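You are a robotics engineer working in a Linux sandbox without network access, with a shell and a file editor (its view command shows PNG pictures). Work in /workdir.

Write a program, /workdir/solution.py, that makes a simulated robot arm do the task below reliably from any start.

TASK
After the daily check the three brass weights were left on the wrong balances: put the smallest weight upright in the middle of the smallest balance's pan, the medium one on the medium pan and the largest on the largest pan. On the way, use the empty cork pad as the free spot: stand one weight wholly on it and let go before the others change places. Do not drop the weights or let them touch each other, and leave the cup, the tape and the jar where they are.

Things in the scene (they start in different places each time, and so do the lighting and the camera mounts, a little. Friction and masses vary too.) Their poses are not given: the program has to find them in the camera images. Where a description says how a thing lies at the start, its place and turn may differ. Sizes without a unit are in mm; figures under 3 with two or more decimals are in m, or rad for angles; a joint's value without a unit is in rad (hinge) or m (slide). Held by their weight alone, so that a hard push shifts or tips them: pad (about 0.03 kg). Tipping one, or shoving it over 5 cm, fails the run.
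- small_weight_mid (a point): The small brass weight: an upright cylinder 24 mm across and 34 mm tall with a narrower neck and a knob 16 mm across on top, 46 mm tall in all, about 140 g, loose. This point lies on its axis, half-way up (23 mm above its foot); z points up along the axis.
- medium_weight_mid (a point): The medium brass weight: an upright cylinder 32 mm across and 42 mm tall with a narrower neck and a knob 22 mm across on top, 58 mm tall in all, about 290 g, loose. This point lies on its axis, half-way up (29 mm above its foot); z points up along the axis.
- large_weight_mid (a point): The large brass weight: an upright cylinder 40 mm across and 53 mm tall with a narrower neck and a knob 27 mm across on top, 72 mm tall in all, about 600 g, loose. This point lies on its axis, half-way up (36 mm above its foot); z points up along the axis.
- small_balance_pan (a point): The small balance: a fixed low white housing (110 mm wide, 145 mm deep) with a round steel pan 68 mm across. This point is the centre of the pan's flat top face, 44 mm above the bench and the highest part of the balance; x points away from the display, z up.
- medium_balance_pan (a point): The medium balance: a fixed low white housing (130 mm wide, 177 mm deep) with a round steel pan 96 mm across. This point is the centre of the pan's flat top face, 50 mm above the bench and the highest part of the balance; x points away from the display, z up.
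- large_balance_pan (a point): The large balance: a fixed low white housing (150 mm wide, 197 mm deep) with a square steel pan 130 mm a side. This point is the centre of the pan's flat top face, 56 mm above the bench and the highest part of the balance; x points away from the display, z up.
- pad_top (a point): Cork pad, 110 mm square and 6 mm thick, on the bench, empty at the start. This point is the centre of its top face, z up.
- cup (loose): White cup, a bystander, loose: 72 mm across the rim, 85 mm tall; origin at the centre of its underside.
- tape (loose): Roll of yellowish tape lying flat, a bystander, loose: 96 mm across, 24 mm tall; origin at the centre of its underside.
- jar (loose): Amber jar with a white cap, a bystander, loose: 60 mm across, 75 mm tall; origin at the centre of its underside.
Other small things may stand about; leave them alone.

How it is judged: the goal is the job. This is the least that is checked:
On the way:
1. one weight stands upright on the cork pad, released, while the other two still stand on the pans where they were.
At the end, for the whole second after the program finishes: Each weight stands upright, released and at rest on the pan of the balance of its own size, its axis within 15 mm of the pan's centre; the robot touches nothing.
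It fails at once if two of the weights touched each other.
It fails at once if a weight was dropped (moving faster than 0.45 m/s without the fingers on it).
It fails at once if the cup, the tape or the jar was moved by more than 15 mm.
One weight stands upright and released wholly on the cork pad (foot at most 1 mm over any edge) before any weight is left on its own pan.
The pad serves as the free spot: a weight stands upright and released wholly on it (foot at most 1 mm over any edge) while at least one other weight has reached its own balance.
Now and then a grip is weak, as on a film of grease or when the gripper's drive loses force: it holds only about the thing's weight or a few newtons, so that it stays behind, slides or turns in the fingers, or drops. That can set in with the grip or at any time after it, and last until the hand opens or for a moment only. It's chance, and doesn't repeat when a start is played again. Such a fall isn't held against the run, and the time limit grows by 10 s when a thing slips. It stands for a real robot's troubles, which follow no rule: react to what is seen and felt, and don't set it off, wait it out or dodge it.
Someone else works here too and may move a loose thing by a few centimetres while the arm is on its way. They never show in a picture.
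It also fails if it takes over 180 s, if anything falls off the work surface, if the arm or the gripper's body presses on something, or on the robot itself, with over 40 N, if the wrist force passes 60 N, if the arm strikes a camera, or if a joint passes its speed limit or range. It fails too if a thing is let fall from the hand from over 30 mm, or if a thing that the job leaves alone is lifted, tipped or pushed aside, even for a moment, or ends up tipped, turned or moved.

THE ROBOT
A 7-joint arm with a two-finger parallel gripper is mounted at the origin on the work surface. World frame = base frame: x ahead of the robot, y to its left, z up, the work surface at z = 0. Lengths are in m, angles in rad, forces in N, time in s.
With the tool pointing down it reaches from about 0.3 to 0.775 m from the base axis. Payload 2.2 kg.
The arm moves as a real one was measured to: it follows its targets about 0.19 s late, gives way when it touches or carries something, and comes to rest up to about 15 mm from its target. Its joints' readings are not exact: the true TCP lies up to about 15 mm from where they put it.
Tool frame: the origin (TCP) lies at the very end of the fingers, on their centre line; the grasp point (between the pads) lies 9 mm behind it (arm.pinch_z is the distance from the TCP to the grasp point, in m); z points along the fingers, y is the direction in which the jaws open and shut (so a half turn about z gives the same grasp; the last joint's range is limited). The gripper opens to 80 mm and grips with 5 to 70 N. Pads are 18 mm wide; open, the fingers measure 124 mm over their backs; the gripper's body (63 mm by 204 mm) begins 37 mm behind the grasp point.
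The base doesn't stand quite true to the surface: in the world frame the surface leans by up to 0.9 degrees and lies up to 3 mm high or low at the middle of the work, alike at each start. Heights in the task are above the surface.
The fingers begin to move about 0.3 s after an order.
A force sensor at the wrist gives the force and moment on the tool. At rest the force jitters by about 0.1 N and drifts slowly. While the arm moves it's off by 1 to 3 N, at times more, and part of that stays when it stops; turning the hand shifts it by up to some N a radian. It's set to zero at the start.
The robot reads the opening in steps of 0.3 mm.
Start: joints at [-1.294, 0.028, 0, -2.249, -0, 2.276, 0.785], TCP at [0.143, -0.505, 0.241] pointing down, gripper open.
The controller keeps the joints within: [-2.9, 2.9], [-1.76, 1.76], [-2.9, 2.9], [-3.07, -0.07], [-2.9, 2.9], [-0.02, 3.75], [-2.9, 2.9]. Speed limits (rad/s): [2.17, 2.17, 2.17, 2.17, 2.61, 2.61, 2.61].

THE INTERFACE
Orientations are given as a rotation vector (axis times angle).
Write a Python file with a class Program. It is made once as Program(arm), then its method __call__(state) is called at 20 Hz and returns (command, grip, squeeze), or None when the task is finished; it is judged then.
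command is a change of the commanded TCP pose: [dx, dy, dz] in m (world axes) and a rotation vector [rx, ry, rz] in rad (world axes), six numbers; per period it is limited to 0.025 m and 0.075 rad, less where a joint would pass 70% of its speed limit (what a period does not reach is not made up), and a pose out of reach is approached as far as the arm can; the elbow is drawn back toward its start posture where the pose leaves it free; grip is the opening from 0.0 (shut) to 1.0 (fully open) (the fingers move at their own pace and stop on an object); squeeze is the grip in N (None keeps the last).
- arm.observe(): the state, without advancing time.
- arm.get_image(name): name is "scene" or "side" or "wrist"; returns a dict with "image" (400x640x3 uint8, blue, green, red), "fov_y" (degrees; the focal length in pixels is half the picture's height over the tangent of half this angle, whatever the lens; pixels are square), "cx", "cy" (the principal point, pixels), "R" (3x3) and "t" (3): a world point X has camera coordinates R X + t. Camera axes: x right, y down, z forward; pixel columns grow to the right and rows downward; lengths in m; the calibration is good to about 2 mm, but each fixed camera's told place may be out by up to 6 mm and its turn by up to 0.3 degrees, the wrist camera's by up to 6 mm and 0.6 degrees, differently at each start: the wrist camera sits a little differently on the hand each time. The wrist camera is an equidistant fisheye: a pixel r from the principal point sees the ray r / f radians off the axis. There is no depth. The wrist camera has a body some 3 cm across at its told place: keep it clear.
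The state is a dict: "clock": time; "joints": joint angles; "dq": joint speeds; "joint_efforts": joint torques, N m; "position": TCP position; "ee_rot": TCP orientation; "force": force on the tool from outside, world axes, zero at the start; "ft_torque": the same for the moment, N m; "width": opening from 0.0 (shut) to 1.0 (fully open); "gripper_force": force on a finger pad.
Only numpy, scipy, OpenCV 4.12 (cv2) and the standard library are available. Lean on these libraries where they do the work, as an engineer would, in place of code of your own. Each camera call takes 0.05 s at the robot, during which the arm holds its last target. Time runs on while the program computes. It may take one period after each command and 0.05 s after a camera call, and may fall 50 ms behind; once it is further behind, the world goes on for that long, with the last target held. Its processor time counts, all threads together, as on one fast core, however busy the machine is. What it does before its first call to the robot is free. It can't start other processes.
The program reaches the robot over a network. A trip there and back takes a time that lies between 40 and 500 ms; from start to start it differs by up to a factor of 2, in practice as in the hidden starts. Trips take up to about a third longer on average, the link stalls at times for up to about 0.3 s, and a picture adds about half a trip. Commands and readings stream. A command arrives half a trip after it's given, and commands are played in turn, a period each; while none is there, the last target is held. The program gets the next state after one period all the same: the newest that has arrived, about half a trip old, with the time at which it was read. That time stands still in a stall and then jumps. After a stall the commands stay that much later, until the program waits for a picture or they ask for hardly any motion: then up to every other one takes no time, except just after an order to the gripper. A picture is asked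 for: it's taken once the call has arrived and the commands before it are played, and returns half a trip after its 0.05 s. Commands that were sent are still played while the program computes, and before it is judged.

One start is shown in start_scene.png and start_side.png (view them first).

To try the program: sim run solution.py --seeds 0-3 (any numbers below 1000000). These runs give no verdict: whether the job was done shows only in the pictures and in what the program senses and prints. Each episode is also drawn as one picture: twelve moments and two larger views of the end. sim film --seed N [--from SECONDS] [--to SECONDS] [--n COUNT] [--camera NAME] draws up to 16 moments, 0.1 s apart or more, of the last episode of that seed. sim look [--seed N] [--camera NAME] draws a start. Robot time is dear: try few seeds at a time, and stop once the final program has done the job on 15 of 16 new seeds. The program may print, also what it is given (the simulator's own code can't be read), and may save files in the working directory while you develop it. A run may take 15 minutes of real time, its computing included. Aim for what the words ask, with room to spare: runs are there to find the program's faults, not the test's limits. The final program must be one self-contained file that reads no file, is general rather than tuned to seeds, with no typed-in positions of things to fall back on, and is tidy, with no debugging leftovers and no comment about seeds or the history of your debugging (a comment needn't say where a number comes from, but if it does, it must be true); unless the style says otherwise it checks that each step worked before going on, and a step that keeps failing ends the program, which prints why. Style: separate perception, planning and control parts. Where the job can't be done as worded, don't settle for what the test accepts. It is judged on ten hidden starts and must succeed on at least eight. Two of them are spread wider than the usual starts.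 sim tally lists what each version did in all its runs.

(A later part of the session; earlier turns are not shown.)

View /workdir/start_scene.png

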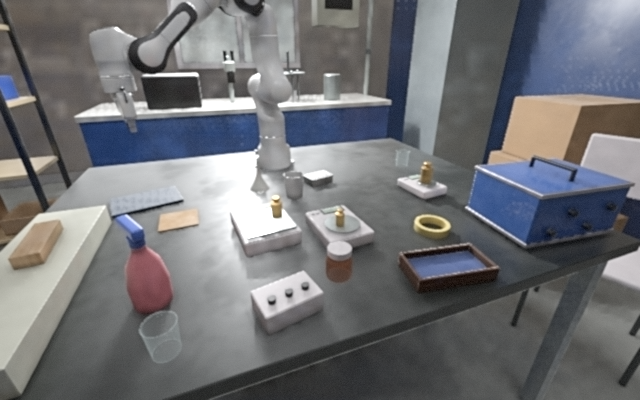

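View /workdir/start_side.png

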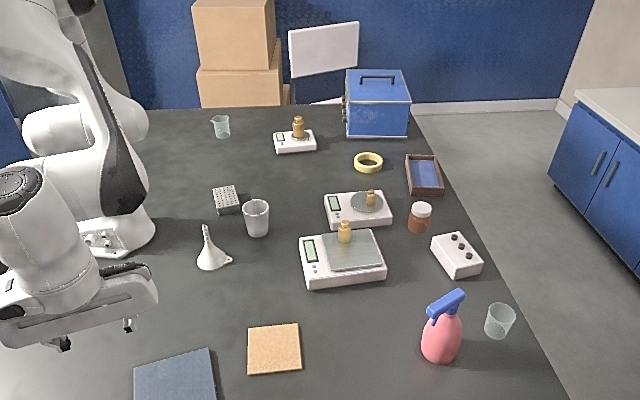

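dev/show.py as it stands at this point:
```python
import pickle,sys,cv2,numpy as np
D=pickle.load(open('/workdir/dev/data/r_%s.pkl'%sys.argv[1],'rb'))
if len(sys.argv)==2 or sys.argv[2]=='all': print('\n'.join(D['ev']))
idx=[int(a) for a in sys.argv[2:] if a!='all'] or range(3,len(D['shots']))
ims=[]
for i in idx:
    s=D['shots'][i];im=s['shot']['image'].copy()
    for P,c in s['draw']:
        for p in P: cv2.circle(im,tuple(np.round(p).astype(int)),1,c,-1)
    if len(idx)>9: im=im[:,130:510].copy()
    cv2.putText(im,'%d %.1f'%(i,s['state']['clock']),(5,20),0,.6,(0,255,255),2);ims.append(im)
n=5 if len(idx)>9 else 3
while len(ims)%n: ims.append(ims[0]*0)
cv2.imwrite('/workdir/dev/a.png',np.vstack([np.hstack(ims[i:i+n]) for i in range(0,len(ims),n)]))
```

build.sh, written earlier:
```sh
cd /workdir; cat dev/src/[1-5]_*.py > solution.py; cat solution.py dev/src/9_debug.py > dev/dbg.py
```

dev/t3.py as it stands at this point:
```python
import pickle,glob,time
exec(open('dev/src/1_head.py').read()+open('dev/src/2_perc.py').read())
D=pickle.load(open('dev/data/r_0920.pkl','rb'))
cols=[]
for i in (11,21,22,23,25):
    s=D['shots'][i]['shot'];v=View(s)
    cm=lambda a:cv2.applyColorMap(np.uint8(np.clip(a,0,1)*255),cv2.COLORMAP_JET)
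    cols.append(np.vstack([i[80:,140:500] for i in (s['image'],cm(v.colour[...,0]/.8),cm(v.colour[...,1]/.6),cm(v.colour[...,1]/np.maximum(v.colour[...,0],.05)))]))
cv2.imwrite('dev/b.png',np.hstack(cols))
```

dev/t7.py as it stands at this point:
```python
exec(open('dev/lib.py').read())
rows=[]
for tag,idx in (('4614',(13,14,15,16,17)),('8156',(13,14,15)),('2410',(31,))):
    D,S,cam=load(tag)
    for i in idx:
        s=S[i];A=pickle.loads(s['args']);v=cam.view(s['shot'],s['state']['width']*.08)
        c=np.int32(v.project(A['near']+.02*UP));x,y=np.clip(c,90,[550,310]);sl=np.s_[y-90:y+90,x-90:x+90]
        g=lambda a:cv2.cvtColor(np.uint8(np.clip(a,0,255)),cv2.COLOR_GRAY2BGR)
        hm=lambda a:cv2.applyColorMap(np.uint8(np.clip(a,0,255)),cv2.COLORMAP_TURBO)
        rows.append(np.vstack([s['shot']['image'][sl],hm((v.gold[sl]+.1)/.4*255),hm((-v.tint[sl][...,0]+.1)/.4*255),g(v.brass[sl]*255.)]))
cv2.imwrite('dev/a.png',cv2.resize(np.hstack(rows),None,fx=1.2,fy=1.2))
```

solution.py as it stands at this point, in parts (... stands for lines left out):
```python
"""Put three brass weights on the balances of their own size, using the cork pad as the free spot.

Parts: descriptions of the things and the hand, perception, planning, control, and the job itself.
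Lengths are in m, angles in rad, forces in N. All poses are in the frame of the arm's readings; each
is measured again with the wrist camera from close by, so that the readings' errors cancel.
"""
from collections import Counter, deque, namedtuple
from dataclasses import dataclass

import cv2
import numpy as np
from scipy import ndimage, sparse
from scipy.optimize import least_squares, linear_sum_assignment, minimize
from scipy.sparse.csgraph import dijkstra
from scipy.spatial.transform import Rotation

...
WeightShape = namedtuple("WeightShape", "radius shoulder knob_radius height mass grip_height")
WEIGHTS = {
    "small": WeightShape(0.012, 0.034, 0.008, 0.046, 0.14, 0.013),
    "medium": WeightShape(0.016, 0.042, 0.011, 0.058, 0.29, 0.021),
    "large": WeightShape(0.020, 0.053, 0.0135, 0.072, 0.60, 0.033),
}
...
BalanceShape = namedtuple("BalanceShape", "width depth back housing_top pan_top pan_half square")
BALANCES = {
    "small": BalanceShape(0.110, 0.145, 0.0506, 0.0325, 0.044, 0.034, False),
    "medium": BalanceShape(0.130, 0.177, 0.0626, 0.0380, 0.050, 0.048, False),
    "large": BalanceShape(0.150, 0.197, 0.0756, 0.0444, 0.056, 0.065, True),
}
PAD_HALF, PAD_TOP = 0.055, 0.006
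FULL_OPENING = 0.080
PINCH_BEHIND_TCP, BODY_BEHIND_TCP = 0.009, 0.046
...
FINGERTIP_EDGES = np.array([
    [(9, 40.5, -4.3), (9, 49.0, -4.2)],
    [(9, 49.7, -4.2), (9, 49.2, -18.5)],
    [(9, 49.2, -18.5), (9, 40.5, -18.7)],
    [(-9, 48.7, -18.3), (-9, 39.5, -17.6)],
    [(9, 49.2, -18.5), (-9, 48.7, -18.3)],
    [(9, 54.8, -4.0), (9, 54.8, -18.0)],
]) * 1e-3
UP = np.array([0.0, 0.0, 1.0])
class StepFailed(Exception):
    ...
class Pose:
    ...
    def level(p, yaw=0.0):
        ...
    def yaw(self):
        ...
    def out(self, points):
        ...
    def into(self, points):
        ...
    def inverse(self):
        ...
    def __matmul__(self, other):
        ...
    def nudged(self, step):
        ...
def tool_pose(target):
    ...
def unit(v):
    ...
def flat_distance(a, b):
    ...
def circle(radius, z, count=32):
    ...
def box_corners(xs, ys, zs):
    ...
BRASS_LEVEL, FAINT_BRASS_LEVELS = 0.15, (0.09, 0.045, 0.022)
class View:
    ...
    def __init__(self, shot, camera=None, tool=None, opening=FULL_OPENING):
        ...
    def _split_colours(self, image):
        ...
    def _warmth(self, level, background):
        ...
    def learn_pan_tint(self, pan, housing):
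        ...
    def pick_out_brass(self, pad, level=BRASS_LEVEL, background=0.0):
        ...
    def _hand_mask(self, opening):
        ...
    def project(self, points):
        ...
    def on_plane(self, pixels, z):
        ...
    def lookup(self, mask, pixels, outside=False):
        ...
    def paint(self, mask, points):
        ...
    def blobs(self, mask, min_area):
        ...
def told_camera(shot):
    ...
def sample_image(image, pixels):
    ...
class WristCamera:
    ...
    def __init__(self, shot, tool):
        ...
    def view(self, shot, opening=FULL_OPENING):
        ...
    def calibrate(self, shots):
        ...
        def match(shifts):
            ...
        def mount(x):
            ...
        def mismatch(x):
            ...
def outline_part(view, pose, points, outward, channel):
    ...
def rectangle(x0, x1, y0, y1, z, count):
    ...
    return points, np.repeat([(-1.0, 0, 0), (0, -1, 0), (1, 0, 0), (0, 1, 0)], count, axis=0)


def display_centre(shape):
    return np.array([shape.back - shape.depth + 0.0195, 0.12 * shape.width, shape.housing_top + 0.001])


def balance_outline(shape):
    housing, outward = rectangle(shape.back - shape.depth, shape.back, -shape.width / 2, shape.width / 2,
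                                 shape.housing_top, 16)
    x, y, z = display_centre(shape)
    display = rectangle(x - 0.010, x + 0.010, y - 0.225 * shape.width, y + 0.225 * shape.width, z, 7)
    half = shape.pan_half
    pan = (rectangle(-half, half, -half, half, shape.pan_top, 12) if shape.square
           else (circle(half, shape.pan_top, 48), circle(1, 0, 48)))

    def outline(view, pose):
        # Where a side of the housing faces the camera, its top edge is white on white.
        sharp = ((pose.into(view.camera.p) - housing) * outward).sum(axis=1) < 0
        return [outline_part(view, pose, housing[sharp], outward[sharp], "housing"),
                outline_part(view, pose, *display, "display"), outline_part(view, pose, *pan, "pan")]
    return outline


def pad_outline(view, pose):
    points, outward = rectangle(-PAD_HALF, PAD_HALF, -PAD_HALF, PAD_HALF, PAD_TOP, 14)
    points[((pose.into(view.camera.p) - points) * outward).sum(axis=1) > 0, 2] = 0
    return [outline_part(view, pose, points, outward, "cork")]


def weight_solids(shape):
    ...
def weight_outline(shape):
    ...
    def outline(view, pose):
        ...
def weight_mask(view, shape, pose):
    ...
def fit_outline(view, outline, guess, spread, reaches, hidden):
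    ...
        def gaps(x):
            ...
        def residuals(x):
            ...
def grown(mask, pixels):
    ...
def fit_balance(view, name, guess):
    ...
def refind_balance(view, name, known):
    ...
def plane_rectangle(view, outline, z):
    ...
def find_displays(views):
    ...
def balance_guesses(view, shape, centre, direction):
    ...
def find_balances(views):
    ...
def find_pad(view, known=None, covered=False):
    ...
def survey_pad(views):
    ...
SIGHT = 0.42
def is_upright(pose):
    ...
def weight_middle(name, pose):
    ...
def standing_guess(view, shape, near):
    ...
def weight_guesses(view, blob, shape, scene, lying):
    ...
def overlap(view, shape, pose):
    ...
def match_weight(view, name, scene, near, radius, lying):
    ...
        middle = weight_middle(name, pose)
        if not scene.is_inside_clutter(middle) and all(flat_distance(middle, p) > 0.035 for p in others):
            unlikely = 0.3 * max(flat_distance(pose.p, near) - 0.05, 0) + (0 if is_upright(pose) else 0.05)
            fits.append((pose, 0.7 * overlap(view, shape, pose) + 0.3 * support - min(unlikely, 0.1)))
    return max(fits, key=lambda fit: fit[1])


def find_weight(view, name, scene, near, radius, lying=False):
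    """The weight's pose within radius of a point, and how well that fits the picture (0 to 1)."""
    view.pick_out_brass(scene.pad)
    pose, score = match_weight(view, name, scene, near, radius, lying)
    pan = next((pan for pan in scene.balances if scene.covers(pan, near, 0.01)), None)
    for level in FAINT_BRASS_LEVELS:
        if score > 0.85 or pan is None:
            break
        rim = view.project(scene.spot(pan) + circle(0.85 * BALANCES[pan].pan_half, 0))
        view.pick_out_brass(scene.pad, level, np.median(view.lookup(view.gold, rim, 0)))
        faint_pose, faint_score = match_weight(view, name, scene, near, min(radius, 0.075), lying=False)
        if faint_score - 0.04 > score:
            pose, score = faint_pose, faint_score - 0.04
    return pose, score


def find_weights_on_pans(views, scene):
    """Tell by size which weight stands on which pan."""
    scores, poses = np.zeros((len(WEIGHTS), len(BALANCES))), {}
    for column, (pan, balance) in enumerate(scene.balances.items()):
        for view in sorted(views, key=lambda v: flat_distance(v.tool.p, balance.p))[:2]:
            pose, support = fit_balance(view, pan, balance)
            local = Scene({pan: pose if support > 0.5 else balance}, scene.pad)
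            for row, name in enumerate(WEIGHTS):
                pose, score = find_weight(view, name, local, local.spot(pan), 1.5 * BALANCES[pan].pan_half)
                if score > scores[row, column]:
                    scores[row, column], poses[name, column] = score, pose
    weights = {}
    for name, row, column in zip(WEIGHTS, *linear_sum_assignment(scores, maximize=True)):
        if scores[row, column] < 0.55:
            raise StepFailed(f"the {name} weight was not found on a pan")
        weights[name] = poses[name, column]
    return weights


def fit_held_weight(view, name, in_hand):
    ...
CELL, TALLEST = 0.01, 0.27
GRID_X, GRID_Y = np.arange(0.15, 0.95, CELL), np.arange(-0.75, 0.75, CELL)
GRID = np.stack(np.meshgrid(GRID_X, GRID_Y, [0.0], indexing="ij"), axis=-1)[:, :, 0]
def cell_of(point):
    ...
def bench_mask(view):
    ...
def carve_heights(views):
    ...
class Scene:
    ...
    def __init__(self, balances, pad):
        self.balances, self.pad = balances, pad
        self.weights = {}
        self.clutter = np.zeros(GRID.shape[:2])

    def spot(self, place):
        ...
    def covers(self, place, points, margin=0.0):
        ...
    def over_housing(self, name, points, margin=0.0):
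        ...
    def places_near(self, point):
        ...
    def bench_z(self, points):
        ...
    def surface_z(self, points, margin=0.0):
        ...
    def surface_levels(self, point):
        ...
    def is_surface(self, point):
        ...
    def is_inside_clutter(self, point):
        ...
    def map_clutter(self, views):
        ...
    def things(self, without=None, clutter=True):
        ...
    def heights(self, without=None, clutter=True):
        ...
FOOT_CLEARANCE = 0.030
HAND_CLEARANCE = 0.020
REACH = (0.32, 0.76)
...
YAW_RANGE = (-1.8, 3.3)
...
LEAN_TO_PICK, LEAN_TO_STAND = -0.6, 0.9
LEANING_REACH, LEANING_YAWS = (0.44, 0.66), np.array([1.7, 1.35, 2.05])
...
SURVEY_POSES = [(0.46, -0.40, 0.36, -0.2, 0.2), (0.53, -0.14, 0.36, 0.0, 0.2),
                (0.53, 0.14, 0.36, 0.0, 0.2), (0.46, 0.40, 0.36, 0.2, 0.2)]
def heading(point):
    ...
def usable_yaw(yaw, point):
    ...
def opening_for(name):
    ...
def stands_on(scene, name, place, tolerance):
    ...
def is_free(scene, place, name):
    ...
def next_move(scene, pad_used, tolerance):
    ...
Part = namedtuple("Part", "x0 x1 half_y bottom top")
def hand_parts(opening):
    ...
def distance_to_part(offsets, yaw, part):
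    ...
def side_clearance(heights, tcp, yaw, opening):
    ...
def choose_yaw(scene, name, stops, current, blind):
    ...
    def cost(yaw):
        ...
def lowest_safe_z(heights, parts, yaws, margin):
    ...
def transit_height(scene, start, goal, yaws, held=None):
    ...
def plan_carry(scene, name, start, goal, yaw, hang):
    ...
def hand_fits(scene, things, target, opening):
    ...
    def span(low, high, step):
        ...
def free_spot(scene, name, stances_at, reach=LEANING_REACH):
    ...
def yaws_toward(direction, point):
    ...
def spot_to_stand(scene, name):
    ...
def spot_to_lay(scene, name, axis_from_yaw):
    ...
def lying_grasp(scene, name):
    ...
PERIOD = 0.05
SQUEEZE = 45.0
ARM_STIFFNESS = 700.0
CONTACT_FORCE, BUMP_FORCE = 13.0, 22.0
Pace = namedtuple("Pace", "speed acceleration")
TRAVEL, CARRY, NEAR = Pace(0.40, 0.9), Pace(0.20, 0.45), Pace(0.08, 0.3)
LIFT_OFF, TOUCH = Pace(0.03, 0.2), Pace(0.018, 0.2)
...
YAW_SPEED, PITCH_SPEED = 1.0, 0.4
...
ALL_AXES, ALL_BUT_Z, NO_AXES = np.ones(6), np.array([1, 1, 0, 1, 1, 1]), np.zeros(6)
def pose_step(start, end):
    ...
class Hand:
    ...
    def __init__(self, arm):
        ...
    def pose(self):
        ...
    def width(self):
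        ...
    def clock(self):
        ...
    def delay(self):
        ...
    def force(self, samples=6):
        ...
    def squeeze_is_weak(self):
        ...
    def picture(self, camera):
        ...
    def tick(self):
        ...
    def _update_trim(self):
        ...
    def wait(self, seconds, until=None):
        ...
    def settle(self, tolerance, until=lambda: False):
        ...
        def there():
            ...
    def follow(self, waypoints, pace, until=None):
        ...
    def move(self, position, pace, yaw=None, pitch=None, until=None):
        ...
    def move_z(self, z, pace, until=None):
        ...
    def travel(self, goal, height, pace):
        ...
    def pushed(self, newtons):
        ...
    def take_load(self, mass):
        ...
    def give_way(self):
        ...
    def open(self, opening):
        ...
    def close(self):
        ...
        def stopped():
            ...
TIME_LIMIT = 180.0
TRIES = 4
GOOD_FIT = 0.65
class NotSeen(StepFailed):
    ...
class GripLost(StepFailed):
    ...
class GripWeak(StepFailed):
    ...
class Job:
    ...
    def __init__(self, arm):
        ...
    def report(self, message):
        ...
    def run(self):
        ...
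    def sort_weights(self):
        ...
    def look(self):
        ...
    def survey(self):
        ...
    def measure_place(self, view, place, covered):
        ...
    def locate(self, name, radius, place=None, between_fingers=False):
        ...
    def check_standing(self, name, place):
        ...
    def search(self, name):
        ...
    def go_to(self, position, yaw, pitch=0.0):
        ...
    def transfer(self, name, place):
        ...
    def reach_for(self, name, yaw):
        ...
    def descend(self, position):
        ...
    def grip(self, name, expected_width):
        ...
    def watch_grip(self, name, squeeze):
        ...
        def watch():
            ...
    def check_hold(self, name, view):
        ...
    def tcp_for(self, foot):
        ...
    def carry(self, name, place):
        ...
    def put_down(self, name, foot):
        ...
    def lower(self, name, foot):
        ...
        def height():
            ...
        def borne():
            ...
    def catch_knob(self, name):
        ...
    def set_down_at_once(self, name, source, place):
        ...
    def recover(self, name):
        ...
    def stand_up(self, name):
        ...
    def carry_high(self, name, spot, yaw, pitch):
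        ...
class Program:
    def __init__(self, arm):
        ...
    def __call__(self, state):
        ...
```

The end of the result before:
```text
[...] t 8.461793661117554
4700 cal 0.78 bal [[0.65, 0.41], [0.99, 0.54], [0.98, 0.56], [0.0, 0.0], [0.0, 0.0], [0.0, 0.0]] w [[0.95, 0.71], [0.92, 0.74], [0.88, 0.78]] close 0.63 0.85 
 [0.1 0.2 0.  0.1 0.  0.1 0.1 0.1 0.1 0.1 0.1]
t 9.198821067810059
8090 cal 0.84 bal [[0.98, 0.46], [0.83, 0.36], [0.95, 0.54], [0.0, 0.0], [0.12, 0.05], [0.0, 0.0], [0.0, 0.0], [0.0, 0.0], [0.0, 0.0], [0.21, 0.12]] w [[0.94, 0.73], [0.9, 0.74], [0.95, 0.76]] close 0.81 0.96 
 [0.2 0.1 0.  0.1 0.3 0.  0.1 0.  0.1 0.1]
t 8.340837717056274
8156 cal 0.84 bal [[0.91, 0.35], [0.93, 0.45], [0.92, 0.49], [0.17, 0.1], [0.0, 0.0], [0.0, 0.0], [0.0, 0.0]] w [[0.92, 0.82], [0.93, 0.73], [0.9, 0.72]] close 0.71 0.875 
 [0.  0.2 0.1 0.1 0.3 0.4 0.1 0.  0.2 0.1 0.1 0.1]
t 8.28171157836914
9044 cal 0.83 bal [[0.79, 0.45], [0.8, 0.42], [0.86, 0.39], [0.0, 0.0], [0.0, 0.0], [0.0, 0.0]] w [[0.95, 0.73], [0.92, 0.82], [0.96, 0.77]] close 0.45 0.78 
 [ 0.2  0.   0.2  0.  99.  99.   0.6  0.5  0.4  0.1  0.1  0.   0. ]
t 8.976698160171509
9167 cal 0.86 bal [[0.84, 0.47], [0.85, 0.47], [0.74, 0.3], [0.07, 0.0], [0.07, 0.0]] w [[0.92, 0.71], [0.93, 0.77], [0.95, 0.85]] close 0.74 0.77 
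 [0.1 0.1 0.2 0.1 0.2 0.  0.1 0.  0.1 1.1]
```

```bash
cd /workdir; python3 - <<'E'
exec(open('dev/sub.py').read())
p='dev/src/2_perc.py';s=open(p).read()
old=s[s.index("        for view in sorted(views, key=lambda v: flat_distance(v.tool.p, balance.p))[:2]:"):s.index("    weights = {}\n    for name, row")]
sub(p,[
(old,'''        nearest = sorted(views, key=lambda v: flat_distance(v.tool.p, balance.p))[:2]
        for faint, view in product((False, True), nearest):
            if faint and scores[:, column].max() > 0.82:
                break
            local = Scene({pan: refind_balance(view, pan, balance) or balance}, scene.pad)
            for row, name in enumerate(WEIGHTS):
                pose, score = find_weight(view, name, local, local.spot(pan), 1.5 * BALANCES[pan].pan_half, faint=faint)
                if score > scores[row, column]:
                    scores[row, column], poses[name, column] = score, pose
'''.replace("            local = Scene({pan: refind_balance(view, pan, balance) or balance}, scene.pad)\n","            pose, support = fit_balance(view, pan, balance)\n            local = Scene({pan: pose if support > 0.5 else balance}, scene.pad)\n")),
('''near, radius, lying=False):
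    """The weight's pose within radius of a point, and how well that fits the picture (0 to 1)."""''','''near, radius, lying=False, faint=True):
    """The weight's pose within radius of a point, and how well that fits the picture (0 to 1).

    lying: it may have fallen over. faint: if it fits poorly on a pan, allow for its being washed out by glare.
    """'''),
('if score > 0.85 or pan is None:','if not faint or pan is None or score > 0.85:'),
])
sub('dev/src/1_head.py',[('from dataclasses import dataclass\n','from dataclasses import dataclass\nfrom itertools import product\n')])
E
sh dev/build.sh; awk 'length>120' solution.py; python3 dev/t4.py | grep -E "^t|cal" | sed 's/bal.* w / w /'
cat > dev/t12.py <<'E'
exec(open('dev/lib.py').read())
np.set_printoptions(precision=1)
for tag in TAGS:
    D,S,cam=load(tag);L=[]
    for i,s in enumerate(S):
        if i>6 and 'args' in s:
            A=pickle.loads(s['args']);v=cam.view(s['shot'],s['state']['width']*.08);n=A['name']
            sc=Scene({n:Pose(*p) for n,p in A['bal'].items()},Pose(*A['pad']))
            if A['lying'] and sc.covers(n,A['near']):
                p,score=find_weight(v,n,sc,A['near'],A['radius']);b=sc.balances[n]
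                if p: L.append((n,i,round(s['state']['clock']),b.into(p.p)[:2]*1e3,unit(b.into(v.camera.p)[:2]-b.into(p.p)[:2])))
    for n in ('small','medium'):
        l=[x for x in L if x[0]==n]
        if len(l)>1: print(tag,n,' | '.join('#%d t%d off %s cam %s'%x[1:] for x in l),' d',l[-1][3]-l[0][3])
E
python3 dev/t12.py
```

```text
t 5.038673400878906
0393 cal 0.83  w [[0.9, 0.79], [0.9, 0.51], [0.91, 0.73]] close 0.85 0.93 
t 4.748330354690552
0920 cal 0.81  w [[0.95, 0.73], [0.89, 0.7], [0.87, 0.71]] close 0.85 0.92 
t 4.026163101196289
2410 cal 0.83  w [[0.95, 0.71], [0.9, 0.48], [0.94, 0.68]] close 0.86 0.89 
t 3.5772366523742676
2729 cal 0.80  w [[0.87, 0.81], [0.85, 0.44], [0.92, 0.7]] close 0.67 0.9 
t 4.76869535446167
2863 cal 0.81  w [[0.93, 0.73], [0.85, 0.44], [0.91, 0.75]] close 0.86 0.92 
t 3.980011224746704
3886 cal 0.83  w [[0.91, 0.76], [0.88, 0.46], [0.94, 0.72]] close 0.86 0.92 
t 4.7252466678619385
4378 cal 0.86  w [[0.93, 0.73], [0.84, 0.44], [0.92, 0.73]] close 0.81 0.89 
t 8.16042685508728
4614 cal 0.73  w [[0.92, 0.76], [0.91, 0.54], [0.89, 0.67]] close 0.7 0.92 
t 4.52910041809082
4700 cal 0.78  w [[0.95, 0.71], [0.83, 0.5], [0.88, 0.74]] close 0.63 0.85 
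t 5.34555983543396
8090 cal 0.84  w [[0.94, 0.73], [0.9, 0.52], [0.95, 0.71]] close 0.81 0.96 
t 4.516467332839966
8156 cal 0.84  w [[0.92, 0.82], [0.82, 0.67], [0.83, 0.72]] close 0.71 0.875 
t 4.052595138549805
9044 cal 0.83  w [[0.95, 0.73], [0.92, 0.52], [0.96, 0.68]] close 0.45 0.78 
t 4.614622116088867
9167 cal 0.86  w [[0.92, 0.71], [0.93, 0.49], [0.95, 0.68]] close 0.74 0.77 
0393 small #21 t61 off [ 0.1 -1.3] cam [1.  0.1] | #34 t99 off [ 0.7 -1.3] cam [ 1.  -0.1]  d [ 0.6 -0. ]
0393 medium #27 t76 off [ 2.2 -2. ] cam [ 1.  -0.3] | #33 t97 off [ 2.4 -2.3] cam [ 1.  -0.1]  d [ 0.2 -0.4]
0920 small #33 t132 off [ 2.2 -1.8] cam [ 0.5 -0.9] | #41 t162 off [ 2.2 -2.1] cam [ 0.5 -0.9]  d [ 0.  -0.3]
0920 medium #23 t66 off [ 3.2 -1.3] cam [ 0.6 -0.8] | #40 t158 off [ 3.2 -1.3] cam [ 0.7 -0.7]  d [-0. -0.]
2410 small #17 t49 off [ 2.4 -0.4] cam [1.  0.1] | #31 t100 off [ 7.2 -0.5] cam [-0.9  0.4]  d [ 4.8 -0. ]
2410 medium #22 t69 off [ 0.7 -0.6] cam [-0.8  0.7] | #32 t102 off [ 1.  -0.9] cam [-0.7  0.7]  d [ 0.4 -0.3]
2729 small #29 t110 off [0.8 1.9] cam [0.6 0.8] | #40 t144 off [1.1 4.4] cam [ 0.6 -0.8]  d [0.3 2.5]
2729 medium #22 t64 off [ 2.6 -1.1] cam [-0.3  0.9] | #39 t141 off [1.2 1.7] cam [ 0.8 -0.7]  d [-1.4  2.7]
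2863 small #20 t52 off [ 2.9 -1.3] cam [ 1.  -0.2] | #33 t95 off [ 3.1 -1.2] cam [ 1.  -0.2]  d [0.2 0.1]
2863 medium #27 t72 off [ 2.5 -1.5] cam [1.  0.1] | #34 t97 off [ 2.9 -1.4] cam [1.  0.1]  d [0.4 0.1]
3886 small #19 t48 off [ 0.8 -1.9] cam [ 0.1 -1. ] | #32 t92 off [ 3.4 -3.2] cam [-0.9  0.4]  d [ 2.6 -1.3]
3886 medium #25 t67 off [ 3.1 -0.4] cam [ 1.  -0.2] | #31 t89 off [5.8 0.2] cam [-1.  -0.1]  d [2.7 0.6]
4378 small #21 t50 off [ 2.8 -1.1] cam [0.9 0.4] | #34 t90 off [ 3.1 -0.9] cam [1.  0.1]  d [0.3 0.2]
4378 medium #28 t70 off [ 1.1 -0.3] cam [1.  0.2] | #35 t92 off [ 1.6 -0.1] cam [1.  0.1]  d [0.6 0.2]
4700 small #19 t52 off [ 2.  -2.5] cam [ 0.9 -0.5] | #33 t98 off [ 2.1 -2.9] cam [ 1.  -0.1]  d [ 0.1 -0.3]
4700 medium #26 t74 off [ 3.1 -2.5] cam [ 0.9 -0.4] | #32 t96 off [ 3.2 -2.6] cam [ 1.  -0.2]  d [ 0.1 -0.1]
8090 small #19 t44 off [ 1.8 -0.3] cam [ 1.  -0.2] | #31 t82 off [ 2.4 -0.6] cam [0.7 0.7]  d [ 0.5 -0.3]
8090 medium #24 t59 off [2.1 1.4] cam [0.6 0.8] | #30 t80 off [2.4 1.5] cam [0.6 0.8]  d [0.3 0.2]
8156 small #20 t53 off [2.1 0.5] cam [0.8 0.6] | #37 t112 off [2.1 2.9] cam [ 0.6 -0.8]  d [-0.   2.4]
8156 medium #25 t71 off [ 1.3 -1.8] cam [ 0.8 -0.6] | #36 t109 off [ 1.5 -1.6] cam [ 0.4 -0.9]  d [0.2 0.2]
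9044 small #21 t62 off [ 4.2 -2.2] cam [1.  0.1] | #39 t129 off [ 4.  -3.1] cam [0.8 0.6]  d [-0.2 -0.9]
9044 medium #27 t85 off [ 1.6 -1.5] cam [ 0.8 -0.6] | #38 t127 off [ 1.9 -1.9] cam [0.9 0.3]  d [ 0.3 -0.4]
9167 small #19 t48 off [1.2 0.9] cam [ 1.  -0.2] | #31 t92 off [ 2.9 -2.1] cam [0.7 0.7]  d [ 1.7 -2.9]
9167 medium #24 t68 off [-0.7  1.1] cam [-1. -0.] | #30 t90 off [-2.8  0.5] cam [0.7 0.7]  d [-2.1 -0.6]
```

```bash
cd /workdir; cat > dev/t13.py <<'E'
exec(open('dev/lib.py').read())
src=open('solution.py').read();src=src[src.index('def balance_outline'):src.index('def pad_outline')]
src=src.replace('''        return [outline_part''','''        pan=(pan0[0]-TH*UP*((((pose.into(view.camera.p) - pan0[0]) * pan0[1]).sum(axis=1) > 0)[:,None]),pan0[1])
        return [outline_part''').replace('    pan = (rect','    pan0 = (rect')
exec(src)
F=[]
for tag in TAGS:
    D,S,cam=load(tag)
    for n in ('small','medium'):
        l=[]
        for i,s in enumerate(S):
            if i>6 and 'args' in s:
                A=pickle.loads(s['args']);sc=Scene({n:Pose(*p) for n,p in A['bal'].items()},Pose(*A['pad']))
                if A['name']==n and A['lying'] and sc.covers(n,A['near']): l.append((cam.view(s['shot'],s['state']['width']*.08),sc,A['near']))
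        if len(l)>1: F.append((n,l))
for TH in (0,.002,.004,.006,.009):
    X=[];Y=[];sup=[];R=[]
    for n,l in F:
        o=[]
        for v,sc,near in (l[0],l[-1]):
            b,su=fit_balance(v,n,sc.balances[n]);sup.append(su);s2=Scene({n:b},sc.pad)
            p,_=find_weight(v,n,s2,np.r_[near[:2],s2.spot(n)[2]],.05);o.append((b.into(p.p)[:2]*1e3,unit(b.into(v.camera.p)[:2]-b.into(p.p)[:2]),b.p[2]-sc.balances[n].p[2]))
        d=o[1][0]-o[0][0];c=o[1][1]-o[0][1];X+=[[c[0],-c[1]],[c[1],c[0]]];Y+=list(d);R.append([o[0][0]@o[0][1],np.cross(np.r_[o[0][1],0],np.r_[o[0][0],0])[2],o[0][2]*1e3])
    print(TH,'sup %.3f'%np.mean(sup),'bias toward cam, sideways',np.linalg.lstsq(np.array(X),np.array(Y),rcond=None)[0],'rms',np.std(Y).round(2),'first reading',np.mean(R,0),np.std(R,0))
E
python3 dev/t13.py; for t in 2410 2863 4700 8090 4378; do python3 dev/show.py $t | grep held | cut -c1-70; done
```

```text
0 sup 0.883 bias toward cam, sideways [-1.59 -0.16] rms 1.25 first reading [ 1.63 -0.65  0.32] [1.49 0.95 0.74]
0.002 sup 0.888 bias toward cam, sideways [-1.4  -0.16] rms 1.11 first reading [ 1.82 -0.63  0.12] [1.49 0.96 0.66]
0.004 sup 0.886 bias toward cam, sideways [-1.28 -0.16] rms 1.02 first reading [ 2.05 -0.61 -0.03] [1.53 0.99 0.69]
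0.006 sup 0.890 bias toward cam, sideways [-1.1 -0.1] rms 0.91 first reading [ 2.3  -0.61 -0.15] [1.53 0.98 0.7 ]
0.009 sup 0.884 bias toward cam, sideways [-0.89 -0.05] rms 0.86 first reading [ 2.63 -0.55 -0.44] [1.55 1.   0.67]
 21.02 #10 held [ 0.7  0.1 33.5] [ 0.2  0.4 34.4] [ -0.1  -0.8 -57. ]
 25.37 #11 held [ 0.7  0.1 33.5] [ 1.   0.4 33.7] [ -0.1  -0.5 -57. ]
 40.32 #15 held [-2.3  0.1 15.1] [-2.9  0.1 16.3] [ -0.2  -0.1 -57. ]
 43.87 #16 held [-2.3  0.1 15.1] [-2.9  0.1 15.9] [ -0.2  -0.2 -57. ]
 60.40 #20 held [ 0.7  0.  20.9] [ 0.6 -0.7 21.5] [ -0.3  -0.  -57. ]
 64.25 #21 held [ 0.7  0.  20.9] [ 0.5 -0.8 21.5] [ -0.2  -0.1 -57. ]
 87.40 #28 held [ 1.5 -0.  35.7] [-0.3  0.3 39.7] [  0.2  -0.8 -57. ]
 92.28 #29 held [ 1.5 -0.  35.7] [ 0.3  0.  39.1] [  0.2  -0.6 -57. ]
 19.85 #10 held [ 0.1  0.1 33.1] [-0.4  0.2 34.3] [  0.1  -0.3 -57. ]
 24.46 #11 held [ 0.1  0.1 33.1] [ 0.2  0.  33.7] [  0.1  -0.2 -57. ]
 26.96 #12 held [ 0.1  0.1 33.1] [ 0.6  0.2 32.8] [ -0.   -0.7 -57. ]
 42.77 #18 held [-1.4 -0.  11.1] [-2.   0.  11.9] [  0.2  -0.2 -57. ]
 46.74 #19 held [-1.4 -0.  11.1] [-2.   0.  12.1] [  0.2  -0.2 -57. ]
 62.77 #25 held [-1.1 -0.  20.4] [-2.1 -0.2 22.5] [ -0.1   0.2 -57. ]
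 67.47 #26 held [-1.1 -0.  20.4] [-2.1 -0.3 22.3] [ -0.1  -0.  -57. ]
 81.26 #30 held [-0.9  0.2 33.1] [-1.7  0.2 35.3] [ -0.1  -0.6 -57. ]
 86.60 #31 held [-0.9  0.2 33.1] [-2.   0.3 35.3] [  0.2  -0.8 -57. ]
 22.62 #10 held [-0.4  0.1 32.7] [-0.4  0.8 33.9] [  0.3  -0.9 -57. ]
 27.73 #11 held [-0.4  0.1 32.7] [ 0.6  0.9 31.5] [  0.4  -1.  -57. ]
 29.62 #12 held [-0.4  0.1 32.7] [ 0.4  0.9 32. ] [  0.4  -1.1 -57. ]
 44.62 #17 held [-2.8 -0.  14. ] [-3.3  0.4 14.8] [ -0.1   0.2 -57. ]
 46.98 #18 held [-2.8 -0.  14. ] [-3.4  0.3 15.2] [ -0.1   0.1 -57. ]
 64.47 #24 held [-0.9  0.  20.8] [-1.4  0.  21.7] [  0.1   0.  -57. ]
 69.24 #25 held [-0.9  0.  20.8] [-1.2  0.1 21.5] [ -0.1   0.1 -57. ]
 82.71 #29 held [-3.2 -0.  33.2] [-3.3  0.2 33.5] [ -0.2  -0.2 -57. ]
 87.44 #30 held [-3.2 -0.  33.2] [-4.7  0.3 35.7] [ -0.3  -0.7 -57. ]
 17.73 #10 held [ 0.9  0.  33.7] [ 0.8  0.3 33.5] [  0.4  -0.6 -57. ]
 21.15 #11 held [ 0.9  0.  33.7] [ 1.   0.1 33.5] [  0.6  -0.5 -57. ]
 22.84 #12 held [ 0.9  0.  33.7] [ 1.5  0.3 32.5] [  0.4  -0.6 -57. ]
 36.67 #17 held [-1.7  0.  13.6] [-2.2 -0.1 14.7] [  0.   -0.2 -57. ]
 39.59 #18 held [-1.7  0.  13.6] [-2.4 -0.1 14.6] [  0.1   0.1 -57. ]
 50.86 #22 held [-2.5  0.  21.4] [-3.1  0.4 22.6] [ -0.   -0.4 -57. ]
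 54.77 #23 held [-2.5  0.  21.4] [-3.3  0.3 23.1] [ -0.   -0.6 -57. ]
 67.05 #27 held [-0.1  0.  34.9] [-1.1  0.2 36.9] [  0.9  -0.6 -57. ]
 73.11 #28 held [-0.1  0.  34.9] [-1.1  0.1 36.6] [  0.7  -0.2 -57. ]
 22.67 #12 held [-0.6  0.  32.6] [-1.2  0.5 34.1] [ -0.1  -0.6 -57. ]
 27.62 #13 held [-0.6  0.  32.6] [ 0.2  0.4 31.3] [  0.1  -0.8 -57. ]
 28.52 #14 held [-0.6  0.  32.6] [ 0.1  0.4 31.5] [  0.   -0.9 -57. ]
 40.43 #19 held [-1.1  0.  15.4] [-2.1  0.1 16.6] [ -0.1   0.2 -57. ]
 45.12 #20 held [-1.1  0.  15.4] [-1.2  0.3 15.3] [ -0.4  -0.6 -57. ]
 59.80 #26 held [-1.3  0.  19.9] [-2.   0.1 21.2] [  0.1  -0.1 -57. ]
 65.36 #27 held [-1.3  0.  19.9] [-1.9 -0.2 20.8] [  0.1   0.1 -57. ]
 77.70 #31 held [-1.3  0.  32.7] [-1.8  0.3 34.4] [ -0.   -0.6 -57. ]
 82.91 #32 held [-1.3  0.  32.7] [-2.6  0.6 36.5] [  0.2  -0.9 -57. ]
```

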